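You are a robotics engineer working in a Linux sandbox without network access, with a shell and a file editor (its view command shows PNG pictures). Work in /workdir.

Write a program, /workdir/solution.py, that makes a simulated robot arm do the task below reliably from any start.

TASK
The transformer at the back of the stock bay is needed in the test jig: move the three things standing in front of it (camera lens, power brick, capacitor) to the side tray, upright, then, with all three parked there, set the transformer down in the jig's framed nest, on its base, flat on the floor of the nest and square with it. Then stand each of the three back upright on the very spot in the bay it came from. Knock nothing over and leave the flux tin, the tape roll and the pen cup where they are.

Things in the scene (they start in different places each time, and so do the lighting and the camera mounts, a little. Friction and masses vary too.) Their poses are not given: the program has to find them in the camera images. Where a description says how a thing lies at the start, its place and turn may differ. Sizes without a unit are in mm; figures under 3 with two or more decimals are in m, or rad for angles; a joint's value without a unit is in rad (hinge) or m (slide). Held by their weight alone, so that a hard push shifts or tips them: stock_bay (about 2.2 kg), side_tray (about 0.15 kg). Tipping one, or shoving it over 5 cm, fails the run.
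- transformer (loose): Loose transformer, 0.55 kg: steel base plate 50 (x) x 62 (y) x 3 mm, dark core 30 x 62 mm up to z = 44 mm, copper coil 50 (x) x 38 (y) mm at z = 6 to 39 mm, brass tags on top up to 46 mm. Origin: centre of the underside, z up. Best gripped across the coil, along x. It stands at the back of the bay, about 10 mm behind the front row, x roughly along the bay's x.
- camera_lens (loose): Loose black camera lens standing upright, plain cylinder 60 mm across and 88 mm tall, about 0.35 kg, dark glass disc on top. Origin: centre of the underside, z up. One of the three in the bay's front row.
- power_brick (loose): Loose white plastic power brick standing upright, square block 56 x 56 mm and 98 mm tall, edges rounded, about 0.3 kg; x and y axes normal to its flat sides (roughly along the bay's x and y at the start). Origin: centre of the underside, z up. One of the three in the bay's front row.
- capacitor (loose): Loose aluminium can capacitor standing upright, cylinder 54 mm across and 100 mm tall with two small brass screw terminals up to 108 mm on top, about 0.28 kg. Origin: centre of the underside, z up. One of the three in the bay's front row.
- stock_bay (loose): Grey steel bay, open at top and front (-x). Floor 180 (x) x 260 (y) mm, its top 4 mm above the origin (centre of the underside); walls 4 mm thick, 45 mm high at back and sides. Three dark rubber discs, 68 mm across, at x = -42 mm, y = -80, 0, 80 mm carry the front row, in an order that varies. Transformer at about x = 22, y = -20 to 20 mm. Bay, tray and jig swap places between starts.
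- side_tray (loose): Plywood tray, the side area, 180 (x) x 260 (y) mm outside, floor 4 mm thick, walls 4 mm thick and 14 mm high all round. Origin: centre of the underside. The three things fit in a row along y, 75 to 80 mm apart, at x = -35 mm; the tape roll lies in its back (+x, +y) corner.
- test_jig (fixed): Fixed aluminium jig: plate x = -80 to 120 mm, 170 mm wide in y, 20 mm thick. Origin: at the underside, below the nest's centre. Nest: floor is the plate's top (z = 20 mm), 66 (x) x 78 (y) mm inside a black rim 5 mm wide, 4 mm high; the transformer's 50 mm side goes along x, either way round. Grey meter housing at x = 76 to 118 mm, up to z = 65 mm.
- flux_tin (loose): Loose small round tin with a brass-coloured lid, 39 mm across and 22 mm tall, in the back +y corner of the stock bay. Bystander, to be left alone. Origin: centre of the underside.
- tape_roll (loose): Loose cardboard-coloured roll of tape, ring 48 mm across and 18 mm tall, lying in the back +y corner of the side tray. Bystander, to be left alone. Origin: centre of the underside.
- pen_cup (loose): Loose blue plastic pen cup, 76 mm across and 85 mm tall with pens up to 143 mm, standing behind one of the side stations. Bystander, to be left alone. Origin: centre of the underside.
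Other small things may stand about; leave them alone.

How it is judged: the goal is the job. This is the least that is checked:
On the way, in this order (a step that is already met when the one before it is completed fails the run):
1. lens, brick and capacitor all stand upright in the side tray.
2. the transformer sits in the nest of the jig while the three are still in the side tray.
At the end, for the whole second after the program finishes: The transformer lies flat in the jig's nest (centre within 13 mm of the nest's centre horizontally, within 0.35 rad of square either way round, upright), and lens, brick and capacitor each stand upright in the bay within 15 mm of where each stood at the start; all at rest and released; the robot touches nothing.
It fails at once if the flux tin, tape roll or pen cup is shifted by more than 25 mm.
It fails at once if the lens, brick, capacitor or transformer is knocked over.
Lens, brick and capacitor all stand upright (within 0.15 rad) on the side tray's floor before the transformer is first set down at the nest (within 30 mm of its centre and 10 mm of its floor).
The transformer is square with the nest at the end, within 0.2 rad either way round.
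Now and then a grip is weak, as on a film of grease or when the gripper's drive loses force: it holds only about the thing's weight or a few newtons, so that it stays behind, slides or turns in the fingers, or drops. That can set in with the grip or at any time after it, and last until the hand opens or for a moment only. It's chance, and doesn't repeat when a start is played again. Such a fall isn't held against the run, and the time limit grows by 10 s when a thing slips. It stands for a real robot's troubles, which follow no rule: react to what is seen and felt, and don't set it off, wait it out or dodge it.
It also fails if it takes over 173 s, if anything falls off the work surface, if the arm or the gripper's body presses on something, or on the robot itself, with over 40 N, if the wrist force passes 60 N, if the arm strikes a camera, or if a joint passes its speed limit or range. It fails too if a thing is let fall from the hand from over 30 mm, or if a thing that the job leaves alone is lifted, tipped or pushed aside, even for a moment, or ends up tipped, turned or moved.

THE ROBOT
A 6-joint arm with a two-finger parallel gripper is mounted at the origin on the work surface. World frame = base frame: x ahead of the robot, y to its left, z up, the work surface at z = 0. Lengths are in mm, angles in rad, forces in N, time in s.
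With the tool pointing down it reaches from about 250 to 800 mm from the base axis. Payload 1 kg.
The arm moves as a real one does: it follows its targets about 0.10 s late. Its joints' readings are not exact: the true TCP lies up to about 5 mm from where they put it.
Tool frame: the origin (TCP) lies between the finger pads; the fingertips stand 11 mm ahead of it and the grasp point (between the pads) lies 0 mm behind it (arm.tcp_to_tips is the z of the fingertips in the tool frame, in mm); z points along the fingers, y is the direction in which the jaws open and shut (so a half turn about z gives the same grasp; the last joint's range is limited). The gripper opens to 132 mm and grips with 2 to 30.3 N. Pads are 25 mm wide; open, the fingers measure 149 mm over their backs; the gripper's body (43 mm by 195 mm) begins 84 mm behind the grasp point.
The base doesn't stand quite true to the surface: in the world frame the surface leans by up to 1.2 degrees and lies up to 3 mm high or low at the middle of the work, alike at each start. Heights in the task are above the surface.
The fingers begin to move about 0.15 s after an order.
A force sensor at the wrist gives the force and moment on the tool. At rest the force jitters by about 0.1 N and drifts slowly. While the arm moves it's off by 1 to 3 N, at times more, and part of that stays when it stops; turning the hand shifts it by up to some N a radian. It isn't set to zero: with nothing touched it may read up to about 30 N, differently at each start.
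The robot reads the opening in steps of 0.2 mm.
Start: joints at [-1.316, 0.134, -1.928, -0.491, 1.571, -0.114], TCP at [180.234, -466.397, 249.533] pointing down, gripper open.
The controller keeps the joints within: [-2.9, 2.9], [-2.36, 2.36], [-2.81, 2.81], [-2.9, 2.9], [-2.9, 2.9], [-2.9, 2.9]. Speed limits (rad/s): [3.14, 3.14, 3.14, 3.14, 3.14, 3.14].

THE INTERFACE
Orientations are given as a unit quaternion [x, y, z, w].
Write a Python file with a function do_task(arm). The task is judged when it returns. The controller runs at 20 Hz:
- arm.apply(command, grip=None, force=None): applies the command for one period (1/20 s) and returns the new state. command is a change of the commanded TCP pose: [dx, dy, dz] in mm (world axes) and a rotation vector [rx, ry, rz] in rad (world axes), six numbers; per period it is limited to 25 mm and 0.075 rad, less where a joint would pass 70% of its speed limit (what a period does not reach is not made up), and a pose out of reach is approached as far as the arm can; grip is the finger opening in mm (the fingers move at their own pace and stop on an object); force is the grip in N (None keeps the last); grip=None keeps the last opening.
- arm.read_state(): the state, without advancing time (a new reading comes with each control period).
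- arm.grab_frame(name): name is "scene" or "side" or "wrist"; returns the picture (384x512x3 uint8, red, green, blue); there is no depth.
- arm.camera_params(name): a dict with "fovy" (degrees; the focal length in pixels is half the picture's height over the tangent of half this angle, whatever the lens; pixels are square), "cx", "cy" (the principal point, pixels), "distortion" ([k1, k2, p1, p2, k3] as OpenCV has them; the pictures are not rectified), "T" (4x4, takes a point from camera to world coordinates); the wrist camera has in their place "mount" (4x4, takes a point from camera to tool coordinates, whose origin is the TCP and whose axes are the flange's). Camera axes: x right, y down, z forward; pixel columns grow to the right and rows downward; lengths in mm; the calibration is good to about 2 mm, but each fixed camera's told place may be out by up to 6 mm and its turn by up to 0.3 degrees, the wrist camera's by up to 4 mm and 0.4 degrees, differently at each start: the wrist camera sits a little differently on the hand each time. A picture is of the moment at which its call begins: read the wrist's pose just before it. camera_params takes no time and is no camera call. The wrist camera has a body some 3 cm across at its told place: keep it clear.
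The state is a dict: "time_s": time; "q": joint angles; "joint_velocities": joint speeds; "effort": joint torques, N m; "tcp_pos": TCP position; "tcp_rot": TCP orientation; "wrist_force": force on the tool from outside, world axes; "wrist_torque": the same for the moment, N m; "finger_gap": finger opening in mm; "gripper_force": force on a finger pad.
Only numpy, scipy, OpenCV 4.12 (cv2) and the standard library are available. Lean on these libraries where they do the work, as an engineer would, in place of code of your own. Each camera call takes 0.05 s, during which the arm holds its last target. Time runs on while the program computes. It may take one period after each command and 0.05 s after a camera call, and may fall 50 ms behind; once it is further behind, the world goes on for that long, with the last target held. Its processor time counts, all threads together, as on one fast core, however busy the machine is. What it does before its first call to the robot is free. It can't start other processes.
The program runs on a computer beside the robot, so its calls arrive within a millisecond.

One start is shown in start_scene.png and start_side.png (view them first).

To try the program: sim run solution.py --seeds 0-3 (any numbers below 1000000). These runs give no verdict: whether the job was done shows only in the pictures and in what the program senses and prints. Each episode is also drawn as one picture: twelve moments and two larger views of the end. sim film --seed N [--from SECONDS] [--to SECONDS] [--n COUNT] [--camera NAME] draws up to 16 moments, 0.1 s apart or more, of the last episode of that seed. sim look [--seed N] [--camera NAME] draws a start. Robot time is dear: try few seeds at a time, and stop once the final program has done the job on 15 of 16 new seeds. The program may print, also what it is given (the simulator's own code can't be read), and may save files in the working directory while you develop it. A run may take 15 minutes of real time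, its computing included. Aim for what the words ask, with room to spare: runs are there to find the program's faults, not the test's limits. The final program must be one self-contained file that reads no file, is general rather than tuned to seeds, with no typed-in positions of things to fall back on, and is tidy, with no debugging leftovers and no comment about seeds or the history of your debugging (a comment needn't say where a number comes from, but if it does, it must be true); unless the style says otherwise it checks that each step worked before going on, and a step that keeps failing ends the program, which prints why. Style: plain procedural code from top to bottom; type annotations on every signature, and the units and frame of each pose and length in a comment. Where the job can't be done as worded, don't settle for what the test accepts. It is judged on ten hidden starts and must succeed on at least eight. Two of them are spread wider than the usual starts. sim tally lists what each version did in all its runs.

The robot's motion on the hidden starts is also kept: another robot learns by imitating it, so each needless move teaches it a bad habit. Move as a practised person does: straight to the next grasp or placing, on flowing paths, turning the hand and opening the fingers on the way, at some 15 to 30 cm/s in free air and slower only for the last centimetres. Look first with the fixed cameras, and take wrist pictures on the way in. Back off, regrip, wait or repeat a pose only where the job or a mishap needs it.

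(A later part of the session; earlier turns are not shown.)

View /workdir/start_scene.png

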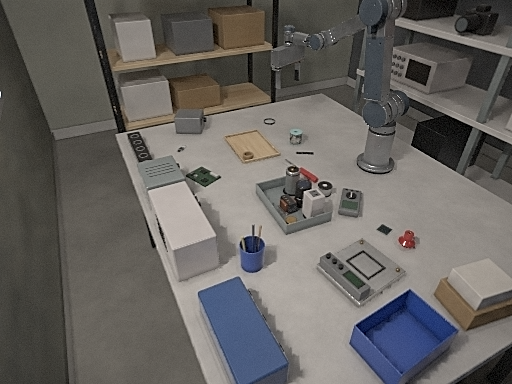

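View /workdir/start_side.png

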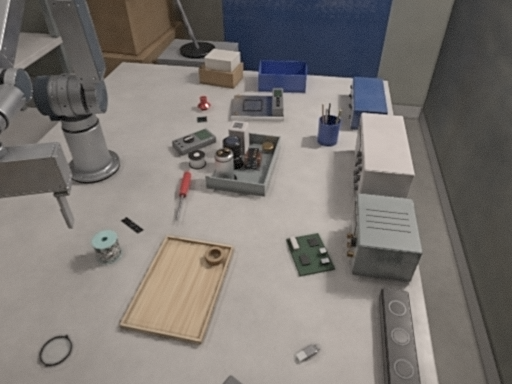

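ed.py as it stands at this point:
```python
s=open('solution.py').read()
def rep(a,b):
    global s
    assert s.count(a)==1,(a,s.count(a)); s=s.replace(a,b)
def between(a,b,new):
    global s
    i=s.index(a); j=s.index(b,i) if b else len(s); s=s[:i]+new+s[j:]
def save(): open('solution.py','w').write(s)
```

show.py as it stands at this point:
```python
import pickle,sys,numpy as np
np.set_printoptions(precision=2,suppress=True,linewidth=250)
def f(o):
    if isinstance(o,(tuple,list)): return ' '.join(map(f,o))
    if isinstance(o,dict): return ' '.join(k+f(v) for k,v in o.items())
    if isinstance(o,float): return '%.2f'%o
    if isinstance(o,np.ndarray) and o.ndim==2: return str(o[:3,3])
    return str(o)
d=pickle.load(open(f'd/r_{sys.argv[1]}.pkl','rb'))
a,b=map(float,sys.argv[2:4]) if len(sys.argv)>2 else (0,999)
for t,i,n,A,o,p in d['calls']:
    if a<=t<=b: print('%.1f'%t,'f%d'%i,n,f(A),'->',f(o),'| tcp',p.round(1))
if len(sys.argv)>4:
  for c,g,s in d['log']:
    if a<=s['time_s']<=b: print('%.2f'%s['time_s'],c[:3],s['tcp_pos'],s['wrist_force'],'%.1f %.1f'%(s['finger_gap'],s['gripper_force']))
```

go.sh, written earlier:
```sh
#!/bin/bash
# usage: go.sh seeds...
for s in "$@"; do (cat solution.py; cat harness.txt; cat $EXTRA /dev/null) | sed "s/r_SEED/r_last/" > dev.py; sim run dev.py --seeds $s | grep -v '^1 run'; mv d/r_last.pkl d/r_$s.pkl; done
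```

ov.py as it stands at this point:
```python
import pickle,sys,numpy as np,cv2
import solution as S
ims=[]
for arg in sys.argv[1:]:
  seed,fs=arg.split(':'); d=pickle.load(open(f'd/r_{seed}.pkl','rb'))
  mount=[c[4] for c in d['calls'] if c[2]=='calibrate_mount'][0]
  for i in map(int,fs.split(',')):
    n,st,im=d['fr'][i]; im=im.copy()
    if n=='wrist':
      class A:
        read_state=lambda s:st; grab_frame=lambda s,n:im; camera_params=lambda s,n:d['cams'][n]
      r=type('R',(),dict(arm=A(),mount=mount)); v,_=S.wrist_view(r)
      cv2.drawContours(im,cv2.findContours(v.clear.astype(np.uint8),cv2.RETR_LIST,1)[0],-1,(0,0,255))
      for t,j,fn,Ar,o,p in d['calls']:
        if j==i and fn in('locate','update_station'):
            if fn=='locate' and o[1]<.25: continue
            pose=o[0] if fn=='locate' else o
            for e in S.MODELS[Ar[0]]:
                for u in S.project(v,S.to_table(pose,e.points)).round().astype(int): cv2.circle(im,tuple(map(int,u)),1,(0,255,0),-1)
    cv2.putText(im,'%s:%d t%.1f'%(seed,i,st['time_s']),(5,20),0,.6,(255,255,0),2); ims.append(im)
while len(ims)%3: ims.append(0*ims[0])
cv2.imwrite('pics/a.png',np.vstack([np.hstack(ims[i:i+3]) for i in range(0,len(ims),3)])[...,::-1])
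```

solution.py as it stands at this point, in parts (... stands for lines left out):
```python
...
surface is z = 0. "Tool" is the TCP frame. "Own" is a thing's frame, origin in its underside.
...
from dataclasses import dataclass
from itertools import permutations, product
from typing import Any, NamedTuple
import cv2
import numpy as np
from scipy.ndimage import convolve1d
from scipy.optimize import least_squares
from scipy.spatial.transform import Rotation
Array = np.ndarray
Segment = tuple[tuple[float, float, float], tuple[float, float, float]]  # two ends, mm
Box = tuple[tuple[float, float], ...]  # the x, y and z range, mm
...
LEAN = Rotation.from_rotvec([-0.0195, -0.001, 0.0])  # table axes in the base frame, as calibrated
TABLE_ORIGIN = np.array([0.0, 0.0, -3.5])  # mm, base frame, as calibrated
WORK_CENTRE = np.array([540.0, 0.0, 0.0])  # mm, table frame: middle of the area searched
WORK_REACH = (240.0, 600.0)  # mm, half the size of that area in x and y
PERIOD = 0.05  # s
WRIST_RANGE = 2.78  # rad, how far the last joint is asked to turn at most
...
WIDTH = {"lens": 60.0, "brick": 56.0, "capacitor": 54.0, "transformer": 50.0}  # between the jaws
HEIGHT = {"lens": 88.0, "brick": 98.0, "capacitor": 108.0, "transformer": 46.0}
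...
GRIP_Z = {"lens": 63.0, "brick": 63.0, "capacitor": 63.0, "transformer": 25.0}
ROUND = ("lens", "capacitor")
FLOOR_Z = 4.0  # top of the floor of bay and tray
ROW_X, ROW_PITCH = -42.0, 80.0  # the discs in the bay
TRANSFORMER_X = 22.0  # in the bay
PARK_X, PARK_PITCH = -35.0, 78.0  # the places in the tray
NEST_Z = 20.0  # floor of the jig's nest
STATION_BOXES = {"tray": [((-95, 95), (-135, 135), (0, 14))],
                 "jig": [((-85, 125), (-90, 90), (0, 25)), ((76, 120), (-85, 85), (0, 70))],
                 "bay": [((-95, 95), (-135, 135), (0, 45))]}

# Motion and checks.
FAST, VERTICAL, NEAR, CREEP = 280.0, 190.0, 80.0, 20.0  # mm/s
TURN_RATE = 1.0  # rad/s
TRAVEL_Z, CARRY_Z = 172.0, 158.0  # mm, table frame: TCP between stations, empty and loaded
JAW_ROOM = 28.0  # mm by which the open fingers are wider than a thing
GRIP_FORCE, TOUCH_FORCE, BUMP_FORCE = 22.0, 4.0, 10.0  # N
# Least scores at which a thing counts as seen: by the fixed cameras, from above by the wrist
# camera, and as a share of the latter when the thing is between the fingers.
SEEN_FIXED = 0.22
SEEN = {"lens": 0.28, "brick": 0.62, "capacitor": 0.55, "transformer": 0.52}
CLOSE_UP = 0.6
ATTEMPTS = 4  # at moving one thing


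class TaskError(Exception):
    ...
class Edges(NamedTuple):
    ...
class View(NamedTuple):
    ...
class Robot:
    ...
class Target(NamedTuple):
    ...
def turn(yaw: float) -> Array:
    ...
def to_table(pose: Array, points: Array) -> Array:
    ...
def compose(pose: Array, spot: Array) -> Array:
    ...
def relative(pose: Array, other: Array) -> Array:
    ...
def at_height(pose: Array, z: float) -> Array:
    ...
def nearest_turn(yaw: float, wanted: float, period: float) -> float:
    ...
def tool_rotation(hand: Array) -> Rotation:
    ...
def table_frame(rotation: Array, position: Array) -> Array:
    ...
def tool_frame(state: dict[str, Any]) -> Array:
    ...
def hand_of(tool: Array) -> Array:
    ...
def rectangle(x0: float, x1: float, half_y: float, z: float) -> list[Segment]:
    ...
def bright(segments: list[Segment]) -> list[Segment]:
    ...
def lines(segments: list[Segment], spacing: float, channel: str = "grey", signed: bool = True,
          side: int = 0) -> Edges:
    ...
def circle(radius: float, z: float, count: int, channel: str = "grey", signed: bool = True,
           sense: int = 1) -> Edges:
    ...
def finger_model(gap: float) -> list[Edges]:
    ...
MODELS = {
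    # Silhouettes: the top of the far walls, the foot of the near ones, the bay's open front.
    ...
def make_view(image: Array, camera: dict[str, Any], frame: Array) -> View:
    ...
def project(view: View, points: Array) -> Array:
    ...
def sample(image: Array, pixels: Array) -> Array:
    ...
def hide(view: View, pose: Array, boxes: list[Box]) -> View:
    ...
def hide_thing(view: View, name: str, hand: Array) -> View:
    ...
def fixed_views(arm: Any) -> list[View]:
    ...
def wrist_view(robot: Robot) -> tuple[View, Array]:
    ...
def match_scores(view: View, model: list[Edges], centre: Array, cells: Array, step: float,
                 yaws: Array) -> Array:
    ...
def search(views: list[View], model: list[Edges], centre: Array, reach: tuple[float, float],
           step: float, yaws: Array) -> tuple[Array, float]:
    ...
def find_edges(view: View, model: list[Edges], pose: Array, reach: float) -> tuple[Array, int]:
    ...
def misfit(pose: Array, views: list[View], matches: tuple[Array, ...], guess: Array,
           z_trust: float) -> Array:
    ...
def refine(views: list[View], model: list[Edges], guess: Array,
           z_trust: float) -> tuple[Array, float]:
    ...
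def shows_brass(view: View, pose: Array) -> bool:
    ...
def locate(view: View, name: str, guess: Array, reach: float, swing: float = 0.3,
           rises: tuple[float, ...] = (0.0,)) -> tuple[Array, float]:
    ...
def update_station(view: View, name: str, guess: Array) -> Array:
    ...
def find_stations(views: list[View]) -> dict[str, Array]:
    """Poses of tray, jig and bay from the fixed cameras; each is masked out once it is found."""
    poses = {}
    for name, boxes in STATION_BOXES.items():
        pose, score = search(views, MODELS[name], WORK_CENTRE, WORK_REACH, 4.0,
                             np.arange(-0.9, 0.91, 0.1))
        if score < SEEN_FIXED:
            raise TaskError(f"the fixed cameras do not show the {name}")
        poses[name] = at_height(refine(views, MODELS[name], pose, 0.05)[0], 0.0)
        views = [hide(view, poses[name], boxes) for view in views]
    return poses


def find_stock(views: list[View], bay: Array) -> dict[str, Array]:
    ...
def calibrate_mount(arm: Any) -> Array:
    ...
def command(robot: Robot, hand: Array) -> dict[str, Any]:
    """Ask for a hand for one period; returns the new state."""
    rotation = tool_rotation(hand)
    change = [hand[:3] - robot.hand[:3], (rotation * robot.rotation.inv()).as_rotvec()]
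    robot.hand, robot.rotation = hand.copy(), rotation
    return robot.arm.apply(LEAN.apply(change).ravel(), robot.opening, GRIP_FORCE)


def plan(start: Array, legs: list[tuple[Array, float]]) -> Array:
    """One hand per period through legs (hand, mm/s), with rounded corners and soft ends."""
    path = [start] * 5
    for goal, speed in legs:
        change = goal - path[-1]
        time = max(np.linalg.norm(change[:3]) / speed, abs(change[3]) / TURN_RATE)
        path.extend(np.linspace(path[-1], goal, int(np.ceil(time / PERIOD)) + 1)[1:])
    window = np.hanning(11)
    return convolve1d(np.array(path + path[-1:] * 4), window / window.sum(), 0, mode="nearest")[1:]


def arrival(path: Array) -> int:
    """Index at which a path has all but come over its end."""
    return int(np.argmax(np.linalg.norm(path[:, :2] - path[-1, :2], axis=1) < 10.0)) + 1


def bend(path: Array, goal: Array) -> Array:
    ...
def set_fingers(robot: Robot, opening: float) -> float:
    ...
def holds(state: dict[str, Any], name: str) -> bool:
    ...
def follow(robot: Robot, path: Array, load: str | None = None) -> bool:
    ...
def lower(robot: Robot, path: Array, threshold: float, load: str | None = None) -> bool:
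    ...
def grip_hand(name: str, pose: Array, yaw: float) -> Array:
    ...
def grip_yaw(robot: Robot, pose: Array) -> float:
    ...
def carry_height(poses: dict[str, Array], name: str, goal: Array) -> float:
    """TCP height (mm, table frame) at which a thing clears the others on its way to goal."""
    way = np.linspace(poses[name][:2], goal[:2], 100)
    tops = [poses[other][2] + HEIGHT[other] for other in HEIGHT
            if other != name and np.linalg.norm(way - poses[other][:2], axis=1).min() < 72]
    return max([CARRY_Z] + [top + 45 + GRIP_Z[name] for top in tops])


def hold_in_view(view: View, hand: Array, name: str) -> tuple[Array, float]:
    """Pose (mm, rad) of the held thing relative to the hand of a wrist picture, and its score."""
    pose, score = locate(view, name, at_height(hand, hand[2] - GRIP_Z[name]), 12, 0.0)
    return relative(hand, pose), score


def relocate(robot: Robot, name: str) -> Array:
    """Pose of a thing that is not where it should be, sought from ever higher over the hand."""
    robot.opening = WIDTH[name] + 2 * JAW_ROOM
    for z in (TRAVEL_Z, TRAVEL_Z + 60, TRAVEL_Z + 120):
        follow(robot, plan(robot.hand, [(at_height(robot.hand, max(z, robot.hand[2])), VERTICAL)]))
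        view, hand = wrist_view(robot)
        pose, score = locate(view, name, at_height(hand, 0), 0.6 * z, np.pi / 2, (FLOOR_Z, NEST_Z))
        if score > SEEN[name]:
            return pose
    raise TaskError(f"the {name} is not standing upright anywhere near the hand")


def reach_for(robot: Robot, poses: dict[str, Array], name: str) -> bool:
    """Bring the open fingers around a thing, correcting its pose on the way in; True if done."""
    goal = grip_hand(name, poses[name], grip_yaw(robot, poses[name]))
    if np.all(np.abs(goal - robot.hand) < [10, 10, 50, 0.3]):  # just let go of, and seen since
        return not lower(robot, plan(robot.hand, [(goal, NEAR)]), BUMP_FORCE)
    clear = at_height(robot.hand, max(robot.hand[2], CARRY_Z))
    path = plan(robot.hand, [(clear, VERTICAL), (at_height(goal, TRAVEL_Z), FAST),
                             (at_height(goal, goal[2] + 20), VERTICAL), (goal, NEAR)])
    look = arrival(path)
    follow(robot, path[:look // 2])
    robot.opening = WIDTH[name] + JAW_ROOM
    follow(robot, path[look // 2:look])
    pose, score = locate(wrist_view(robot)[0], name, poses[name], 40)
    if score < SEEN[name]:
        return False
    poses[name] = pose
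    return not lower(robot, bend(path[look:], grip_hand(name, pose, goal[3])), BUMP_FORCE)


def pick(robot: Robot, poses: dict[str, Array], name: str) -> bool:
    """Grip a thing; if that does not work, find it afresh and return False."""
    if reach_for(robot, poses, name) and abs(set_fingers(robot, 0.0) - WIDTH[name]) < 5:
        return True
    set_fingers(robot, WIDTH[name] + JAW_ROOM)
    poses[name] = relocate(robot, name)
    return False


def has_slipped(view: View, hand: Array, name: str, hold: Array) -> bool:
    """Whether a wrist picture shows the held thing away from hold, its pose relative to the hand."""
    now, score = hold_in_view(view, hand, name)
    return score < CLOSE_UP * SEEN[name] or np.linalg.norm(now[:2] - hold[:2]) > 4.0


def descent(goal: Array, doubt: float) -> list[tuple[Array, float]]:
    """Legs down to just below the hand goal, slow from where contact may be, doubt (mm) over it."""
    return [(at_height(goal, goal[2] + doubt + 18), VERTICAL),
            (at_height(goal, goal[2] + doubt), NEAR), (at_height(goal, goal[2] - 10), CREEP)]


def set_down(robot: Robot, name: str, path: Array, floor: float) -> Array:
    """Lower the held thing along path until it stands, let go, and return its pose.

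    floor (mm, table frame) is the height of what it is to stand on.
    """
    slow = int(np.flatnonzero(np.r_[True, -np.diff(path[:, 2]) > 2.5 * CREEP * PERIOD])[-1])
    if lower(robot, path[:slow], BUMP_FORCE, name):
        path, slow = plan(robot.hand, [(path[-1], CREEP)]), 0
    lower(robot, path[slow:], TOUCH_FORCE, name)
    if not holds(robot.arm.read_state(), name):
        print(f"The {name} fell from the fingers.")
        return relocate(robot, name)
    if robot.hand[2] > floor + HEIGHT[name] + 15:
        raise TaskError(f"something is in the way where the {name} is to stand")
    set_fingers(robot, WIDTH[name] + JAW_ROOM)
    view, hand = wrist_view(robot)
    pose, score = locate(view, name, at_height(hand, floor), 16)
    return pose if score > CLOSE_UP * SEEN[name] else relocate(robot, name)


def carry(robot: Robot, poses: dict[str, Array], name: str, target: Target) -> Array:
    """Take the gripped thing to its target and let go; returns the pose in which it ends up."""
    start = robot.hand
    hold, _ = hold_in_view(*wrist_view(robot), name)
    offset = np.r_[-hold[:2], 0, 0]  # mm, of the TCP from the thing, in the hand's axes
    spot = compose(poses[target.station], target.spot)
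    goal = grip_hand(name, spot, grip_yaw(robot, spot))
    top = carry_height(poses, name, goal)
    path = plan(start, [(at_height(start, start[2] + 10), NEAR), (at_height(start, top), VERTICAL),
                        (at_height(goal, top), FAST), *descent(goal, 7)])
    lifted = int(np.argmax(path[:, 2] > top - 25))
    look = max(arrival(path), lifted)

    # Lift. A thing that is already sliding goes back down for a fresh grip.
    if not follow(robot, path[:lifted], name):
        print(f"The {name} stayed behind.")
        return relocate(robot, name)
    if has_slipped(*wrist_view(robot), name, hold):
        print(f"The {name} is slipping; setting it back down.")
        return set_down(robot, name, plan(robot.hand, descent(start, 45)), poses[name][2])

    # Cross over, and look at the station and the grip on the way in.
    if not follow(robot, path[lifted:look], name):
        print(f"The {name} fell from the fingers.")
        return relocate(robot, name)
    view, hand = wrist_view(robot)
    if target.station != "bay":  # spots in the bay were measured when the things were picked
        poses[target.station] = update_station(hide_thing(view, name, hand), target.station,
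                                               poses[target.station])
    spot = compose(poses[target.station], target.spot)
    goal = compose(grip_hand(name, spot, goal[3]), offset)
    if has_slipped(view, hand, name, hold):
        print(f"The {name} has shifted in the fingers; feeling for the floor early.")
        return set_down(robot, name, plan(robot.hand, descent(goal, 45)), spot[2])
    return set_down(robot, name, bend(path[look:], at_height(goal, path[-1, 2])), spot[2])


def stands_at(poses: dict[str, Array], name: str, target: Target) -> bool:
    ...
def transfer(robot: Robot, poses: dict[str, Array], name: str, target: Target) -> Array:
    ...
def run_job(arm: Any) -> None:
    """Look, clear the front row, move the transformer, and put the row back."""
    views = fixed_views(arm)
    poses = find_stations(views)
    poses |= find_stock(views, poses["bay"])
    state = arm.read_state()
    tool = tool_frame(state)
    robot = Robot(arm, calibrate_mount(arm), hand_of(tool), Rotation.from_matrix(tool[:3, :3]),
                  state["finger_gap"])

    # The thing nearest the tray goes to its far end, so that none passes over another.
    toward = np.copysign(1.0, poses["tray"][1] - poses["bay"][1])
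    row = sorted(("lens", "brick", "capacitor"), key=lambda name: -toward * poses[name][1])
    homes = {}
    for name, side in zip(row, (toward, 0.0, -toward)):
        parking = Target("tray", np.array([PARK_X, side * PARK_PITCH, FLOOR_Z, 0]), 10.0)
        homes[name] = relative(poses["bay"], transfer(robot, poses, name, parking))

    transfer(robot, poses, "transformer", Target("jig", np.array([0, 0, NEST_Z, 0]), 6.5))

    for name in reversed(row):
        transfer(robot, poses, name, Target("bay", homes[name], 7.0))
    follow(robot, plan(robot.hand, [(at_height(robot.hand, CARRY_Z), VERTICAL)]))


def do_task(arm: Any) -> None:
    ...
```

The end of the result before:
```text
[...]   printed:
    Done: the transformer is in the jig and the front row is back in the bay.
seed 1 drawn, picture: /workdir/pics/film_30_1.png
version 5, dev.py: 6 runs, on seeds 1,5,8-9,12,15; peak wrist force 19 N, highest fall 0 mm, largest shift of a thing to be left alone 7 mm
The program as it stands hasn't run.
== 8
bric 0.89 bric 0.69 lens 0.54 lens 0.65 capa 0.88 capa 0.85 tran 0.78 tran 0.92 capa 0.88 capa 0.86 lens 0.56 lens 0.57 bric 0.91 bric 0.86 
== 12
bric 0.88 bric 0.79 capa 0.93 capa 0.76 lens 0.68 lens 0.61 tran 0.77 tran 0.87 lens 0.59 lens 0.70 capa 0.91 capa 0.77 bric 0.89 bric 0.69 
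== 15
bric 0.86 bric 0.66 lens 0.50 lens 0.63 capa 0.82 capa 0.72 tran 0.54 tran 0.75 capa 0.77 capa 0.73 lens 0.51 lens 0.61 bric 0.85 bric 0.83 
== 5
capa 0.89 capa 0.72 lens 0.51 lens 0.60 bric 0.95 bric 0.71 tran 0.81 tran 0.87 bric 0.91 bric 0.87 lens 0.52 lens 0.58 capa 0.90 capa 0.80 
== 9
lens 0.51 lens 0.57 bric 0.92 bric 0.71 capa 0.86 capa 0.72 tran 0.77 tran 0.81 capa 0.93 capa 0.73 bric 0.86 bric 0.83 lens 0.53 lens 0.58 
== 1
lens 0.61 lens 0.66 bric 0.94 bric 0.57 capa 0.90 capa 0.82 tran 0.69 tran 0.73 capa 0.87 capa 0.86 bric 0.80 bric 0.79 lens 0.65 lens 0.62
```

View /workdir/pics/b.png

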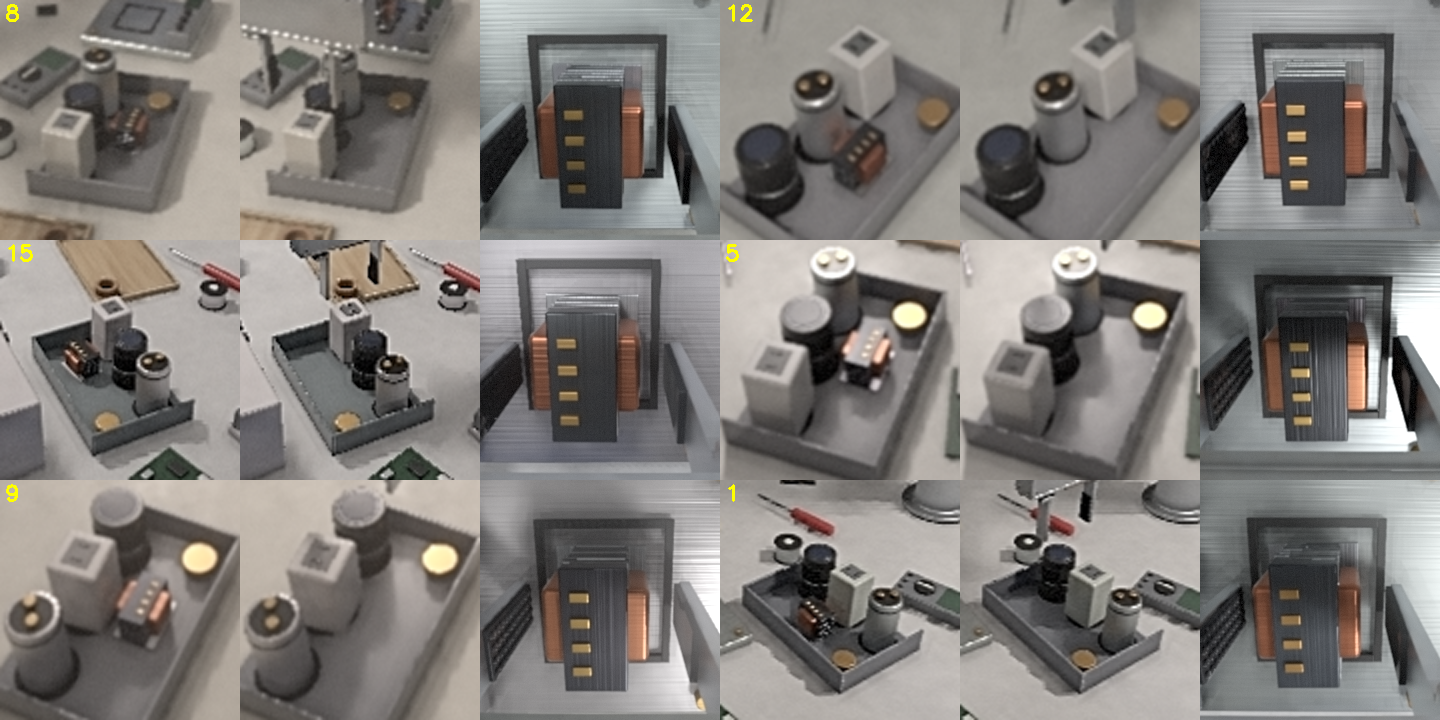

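```bash
cd /workdir; python3 - <<'E'
from ed import *
rep("FAST, VERTICAL, NEAR, CREEP = 280.0, 190.0, 80.0, 20.0","FAST, VERTICAL, LOOKING, NEAR, CREEP = 280.0, 190.0, 120.0, 80.0, 20.0")
rep("def arrival",'''def crossing(start: Array, goal: Array) -> list[Leg]:
    """Legs up to the hand start and over to the hand goal, easing off for a sharp picture."""
    share = min(1.0, 30.0 / (np.linalg.norm(goal[:3] - start[:3]) + 1.0))
    return [(start, VERTICAL), (goal + share * (start - goal), FAST), (goal, LOOKING)]


def descent(goal: Array, doubt: float) -> list[Leg]:
    """Legs down to just below the hand goal, creeping from doubt (mm) over it."""
    return [(at_height(goal, goal[2] + doubt + 18), VERTICAL),
            (at_height(goal, goal[2] + doubt), NEAR), (at_height(goal, goal[2] - 10), CREEP)]


def arrival''')
between("def descent(goal: Array, doubt: float) -> list[tuple","def set_down","")
rep("legs: list[tuple[Array, float]]","legs: list[Leg]")
rep("through legs (hand, mm/s), with","from the hand start through legs, with")
rep("range, mm\n","range, mm\nLeg = tuple[Array, float]  # a hand to move to, and the speed in mm/s\n")
rep("axis=1) < 10.0)) + 1","axis=1) < 7.0)) + 1")
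between("    path = plan(robot.hand, [(clear","    look =",'''    path = plan(robot.hand, [*crossing(clear, at_height(goal, TRAVEL_Z)),
                             (at_height(goal, goal[2] + 20), VERTICAL), (goal, NEAR)])
''')
between("    path = plan(start, [","    lifted =",'''    path = plan(start, [(at_height(start, start[2] + 10), NEAR),
                        *crossing(at_height(start, top), at_height(goal, top)),
                        *descent(goal, HEIGHT_DOUBT)])
''')
import ed; ed.s=ed.s.replace(", 45))",", SLIDE_DOUBT))")
rep("GRIP_FORCE, TOUCH_FORCE, BUMP_FORCE =","HEIGHT_DOUBT, SLIDE_DOUBT = 7.0, 45.0  # mm by which a thing may touch early: as a rule, after a slip\nGRIP_FORCE, TOUCH_FORCE, BUMP_FORCE =")
rep('''    hold, _ = hold_in_view(*wrist_view(robot), name)
''','''    hold = relative(hand_of(tool_frame(robot.arm.read_state())), poses[name])
''')
rep('''WIDTH[name]) < 5:
''','''WIDTH[name]) < 5:
        pose, score = locate(wrist_view(robot)[0], name, poses[name], 8, 0.1)
        if score > EXPECTED * SEEN[name]:
            poses[name] = pose
''')
rep("Grip a thing; if that does not work, find it afresh and return False.","Grip a thing and note its exact pose; failing that, find it afresh and return False.")
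rep("if score < SEEN[name]:","if score < EXPECTED * SEEN[name]:")
ed.s=ed.s.replace("CLOSE_UP","EXPECTED")
between("# Least scores","SEEN_FIXED",'''# Least scores at which a thing counts as seen: by the fixed cameras, in a wide search with the
# wrist camera, and as a share of the latter where the thing is expected.
''')
rep("EXPECTED = 0.6","EXPECTED = 0.65")
between("def hold_in_view","def relocate","")
between("def has_slipped","def set_down",'''def has_slipped(view: View, hand: Array, name: str, hold: Array) -> bool:
    """Whether a wrist picture shows the held thing off hold, its pose relative to the hand."""
    expected = compose(hand, hold)
    pose, score = locate(view, name, expected, 12, 0.0)
    return score < EXPECTED * SEEN[name] or np.linalg.norm(pose[:2] - expected[:2]) > 4.0


''')
save()
E
cat > inj.txt <<'E'

_FAULTS=FAULTSPEC  # grip number: (delay after close order, duration, force)
_ap=_Rec.apply
def _apply(s,c,grip=None,force=None):
    t=s.a.read_state()['time_s']
    if grip==0 and (not s.log or s.log[-1][1]!=0): s.n=getattr(s,'n',0)+1; s.t0=t
    f=_FAULTS.get(getattr(s,'n',0))
    if f and grip==0 and f[0]<=t-s.t0<f[0]+f[1]:
        if f[2]: st=s.a.apply(c,grip,f[2])
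        else: st=s.a.apply(c,63,2)
        s.log.append((np.array(c),grip,st)); return st
    return _ap(s,c,grip,force)
_Rec.apply=_apply
E
sed 's/FAULTSPEC/{1:(0,99,2),3:(1.5,99,2),4:(0,99,2),5:(1.7,99,2),6:(1.7,.3,2),8:(0,99,2)}/' inj.txt > i1.txt; echo 'WRIST_RANGE=1.9' >> i1.txt; EXTRA=i1.txt ./go.sh 2
```

```text
seed 2: stopped at 0.00 s: the program stopped with an error, or used up its computing time (0.0 s)
  peaks (forces smoothed over 0.04 s; joint_speed as a share of its limit): {'wrist_N': 0.0, 'joint_speed': 0.0}
  printed:
    Traceback (most recent call last):
      File "/workdir/dev.py", line 46, in <module>
        "bay": [((-95, 95), (-135, 135), (0, SLIDE_DOUBT))]}
                                             ^^^^^^^^^^^
    NameError: name 'SLIDE_DOUBT' is not defined
mv: cannot stat 'd/r_last.pkl': No such file or directory
```

```bash
cd /workdir; sed -i 's/(0, SLIDE_DOUBT))/(0, 45))/' solution.py; grep -n SLIDE_DOUBT solution.py; python3 -c "import solution" && EXTRA=i1.txt ./go.sh 2;  python3 show.py 2 | grep -E 'has_sl|reloc|set_f|True' | cut -c1-150
```

```text
53:HEIGHT_DOUBT, SLIDE_DOUBT = 7.0, 45.0  # mm by which a thing may touch early: as a rule, after a slip
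666:        return set_down(robot, name, plan(robot.hand, descent(start, SLIDE_DOUBT)), poses[name][2])
680:        return set_down(robot, name, plan(robot.hand, descent(goal, SLIDE_DOUBT)), spot[2])
seed 2: ran (50.02 s, 6.27 s of it while the program computed)
  peaks (forces smoothed over 0.04 s; joint_speed as a share of its limit): {'wrist_N': 8.73, 'joint_speed': 0.31}
  printed:
    The transformer stayed behind.
    The transformer is not at its place in the jig yet.
    The transformer fell from the fingers.
    The transformer is not at its place in the jig yet.
    The transformer fell from the fingers.
    Stopped: the transformer is not standing upright anywhere near the hand.
seed 2 drawn, picture: /workdir/pics/film_32_2.png
5.3 f3 set_fingers 0.00 -> 59.98 | tcp [543.8  -7.3  68.7]
6.4 f5 has_slipped [538.97  -8.79 171.79  -0.33] lens [ -0.05   0.05 -64.64   0.  ] -> False | tcp [539.2  -9.  180.6]
10.0 f6 has_slipped [453.31 357.44 218.84   2.85] lens [ -0.05   0.05 -64.64   0.  ] -> False | tcp [452.3 361.7 217.9]
11.3 f6 lower 4.00 lens -> True | tcp [447.2 371.6  71.3]
11.7 f6 set_fingers 88.00 -> 86.32 | tcp [446.2 371.1  71. ]
15.6 f8 set_fingers 0.00 -> 53.71 | tcp [516.2 -85.2  68.5]
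16.6 f10 has_slipped [511.94 -85.82 159.77   2.81] capacitor [ -0.45   0.3  -64.46  -3.14] -> False | tcp [512.1 -86.1 169.1]
18.4 f11 has_slipped [436.62 279.66 209.37   2.99] capacitor [ -0.45   0.3  -64.46  -3.14] -> False | tcp [435.8 284.5 207.2]
19.8 f11 lower 4.00 capacitor -> True | tcp [438.5 297.5  68.4]
20.1 f11 set_fingers 82.00 -> 80.26 | tcp [437.4 296.9  67.6]
24.1 f13 set_fingers 0.00 -> 56.01 | tcp [ 490.6 -164.3   68.5]
24.8 f15 has_slipped [ 485.85 -162.93  109.89    2.78] brick [  0.35   0.42 -64.47  -3.14] -> False | tcp [ 486.3 -163.3  119.1]
26.6 f16 has_slipped [425.14 203.64 156.4    2.96] brick [  0.35   0.42 -64.47  -3.14] -> False | tcp [424.7 208.6 154.4]
27.7 f16 lower 4.00 brick -> True | tcp [426.  215.8  67.9]
28.0 f16 set_fingers 84.00 -> 82.35 | tcp [425.2 215.4  68.4]
31.8 f18 set_fingers 0.00 -> 49.95 | tcp [ 576.8 -109.4   30.5]
34.0 f20 relocate transformer -> [ 574.76 -108.67    4.      2.88] | tcp [ 576.5 -109.3  172.8]
35.8 f21 set_fingers 0.00 -> 49.95 | tcp [ 575.3 -109.1   30.6]
36.8 f23 has_slipped [ 570.53 -109.33  109.52    2.88] transformer [  0.04   1.48 -26.6   -0.01] -> False | tcp [ 570.8 -109.6  118.6]
38.5 f24 relocate transformer -> [ 541.83 -173.96    4.      1.99] | tcp [ 564.8 -156.1  173.3]
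40.8 f25 set_fingers 0.00 -> 49.95 | tcp [ 542.7 -174.4   30.5]
41.7 f27 has_slipped [ 537.86 -173.93  109.46    1.98] transformer [ -0.03   1.12 -26.51   0.01] -> False | tcp [ 538.1 -174.2  118.5]
```

```bash
cd /workdir; python3 ov.py 2:6,7,20,24,25,27,28,29,30; sim tally | tail -2
```

View /workdir/pics/a.png

```text
version 7, dev.py: 1 runs, on seeds 2; peak wrist force 9 N, highest fall 77 mm, largest shift of a thing to be left alone 393 mm
The program as it stands hasn't run.
```

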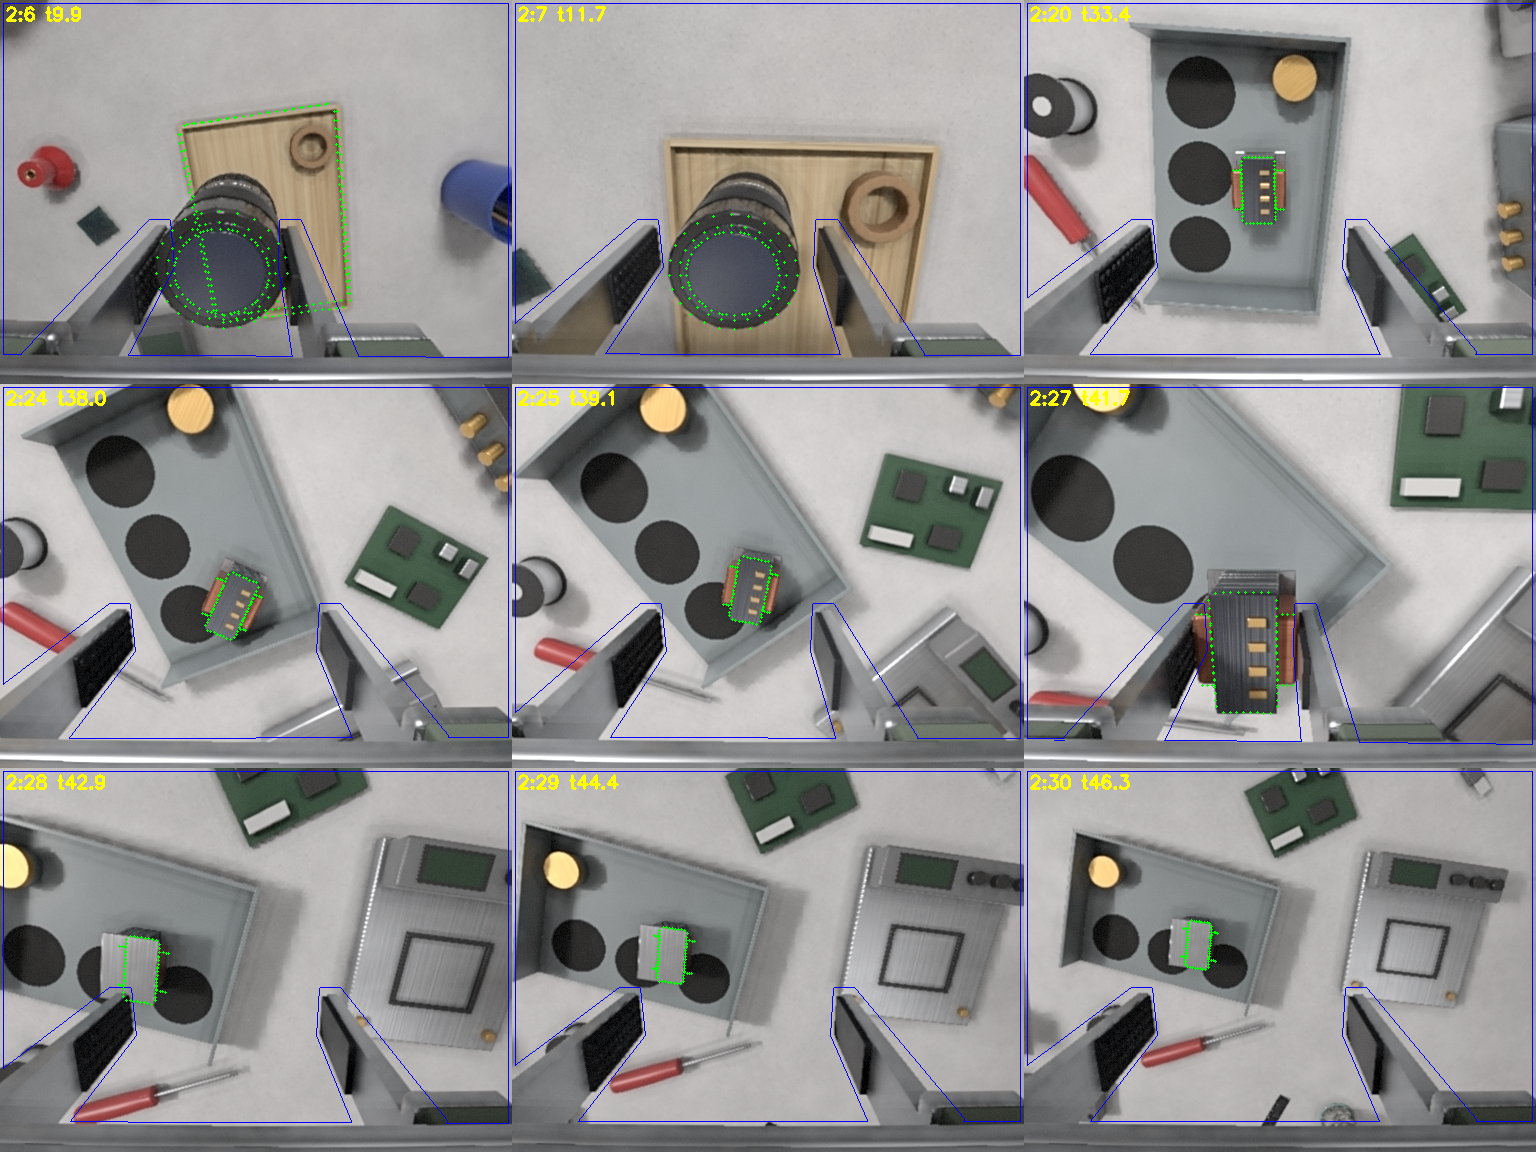

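```bash
cd /workdir; python3 - <<'E'
from ed import *
import ed
between("    way = np.linspace","def relocate",'''    way = np.linspace(poses[name][:2], goal[:2], 100)
    underside = CARRY_Z
    for other in HEIGHT.keys() - {name}:
        gaps = np.linalg.norm(way - poses[other][:2], axis=1)  # mm, centre to centre
        if gaps.min() < min(85, gaps[0] - 5, gaps[-1] - 5):  # passed, not just stood beside
            underside = max(underside, poses[other][2] + HEIGHT[other] + 35)
    return underside + GRIP_Z[name]


''')
between("TRAVEL_Z, CARRY_Z","JAW_ROOM",'''CLEAR_Z, TRAVEL_Z = 158.0, 172.0  # mm, table frame: the empty hand leaves and arrives this high
CARRY_Z = 95.0  # mm, table frame: underside of a carried thing, over the bay's walls and the jig
''')
rep("max(robot.hand[2], CARRY_Z)","max(robot.hand[2], CLEAR_Z)")
rep("at_height(robot.hand, CARRY_Z)","at_height(robot.hand, CLEAR_Z)")
save()
E
sed 's/FAULTSPEC/{1:(0.65,.25,0),3:(2.0,.3,0),7:(0.65,.4,0),9:(0.9,.1,0)}/' inj.txt > i1.txt; EXTRA=i1.txt ./go.sh 7; python3 show.py 7 | grep -E 'reloc|set_fingers 0|True' | cut -c1-150;  sim tally | tail -2
```

```text
seed 7: ran (23.92 s, 2.17 s of it while the program computed)
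  peaks (forces smoothed over 0.04 s; joint_speed as a share of its limit): {'wrist_N': 12.92, 'joint_speed': 0.23}
  printed:
    The brick is slipping; setting it back down.
    The brick fell from the fingers.
    The brick is not at its place in the tray yet.
    The lens fell from the fingers.
    Stopped: the lens is not standing upright anywhere near the hand.
seed 7 drawn, picture: /workdir/pics/film_33_7.png
4.7 f3 set_fingers 0.00 -> 56.01 | tcp [ 496.  -227.1   68.6]
5.5 f5 has_slipped [ 492.84 -224.75  111.18    0.04] brick [ -0.04   1.15 -64.62  -0.01] -> True | tcp [ 492.8 -224.7  119.9]
5.6 f5 lower 10.00 brick -> True | tcp [ 495.  -225.7  130.7]
5.7 f5 lower 4.00 brick -> True | tcp [ 495.  -225.7  129.9]
6.7 f6 relocate brick -> [ 496.79 -224.2     4.      0.08] | tcp [ 495.6 -226.3  172.6]
8.4 f7 set_fingers 0.00 -> 56.01 | tcp [ 497.7 -224.4   68.7]
12.6 f10 lower 4.00 brick -> True | tcp [472.5 345.8  69. ]
17.6 f12 set_fingers 0.00 -> 59.36 | tcp [ 503.5 -305.8   68.5]
version 8, dev.py: 1 runs, on seeds 7; peak wrist force 13 N, highest fall 45 mm, largest shift of a thing to be left alone 569 mm
The program as it stands hasn't run.
```

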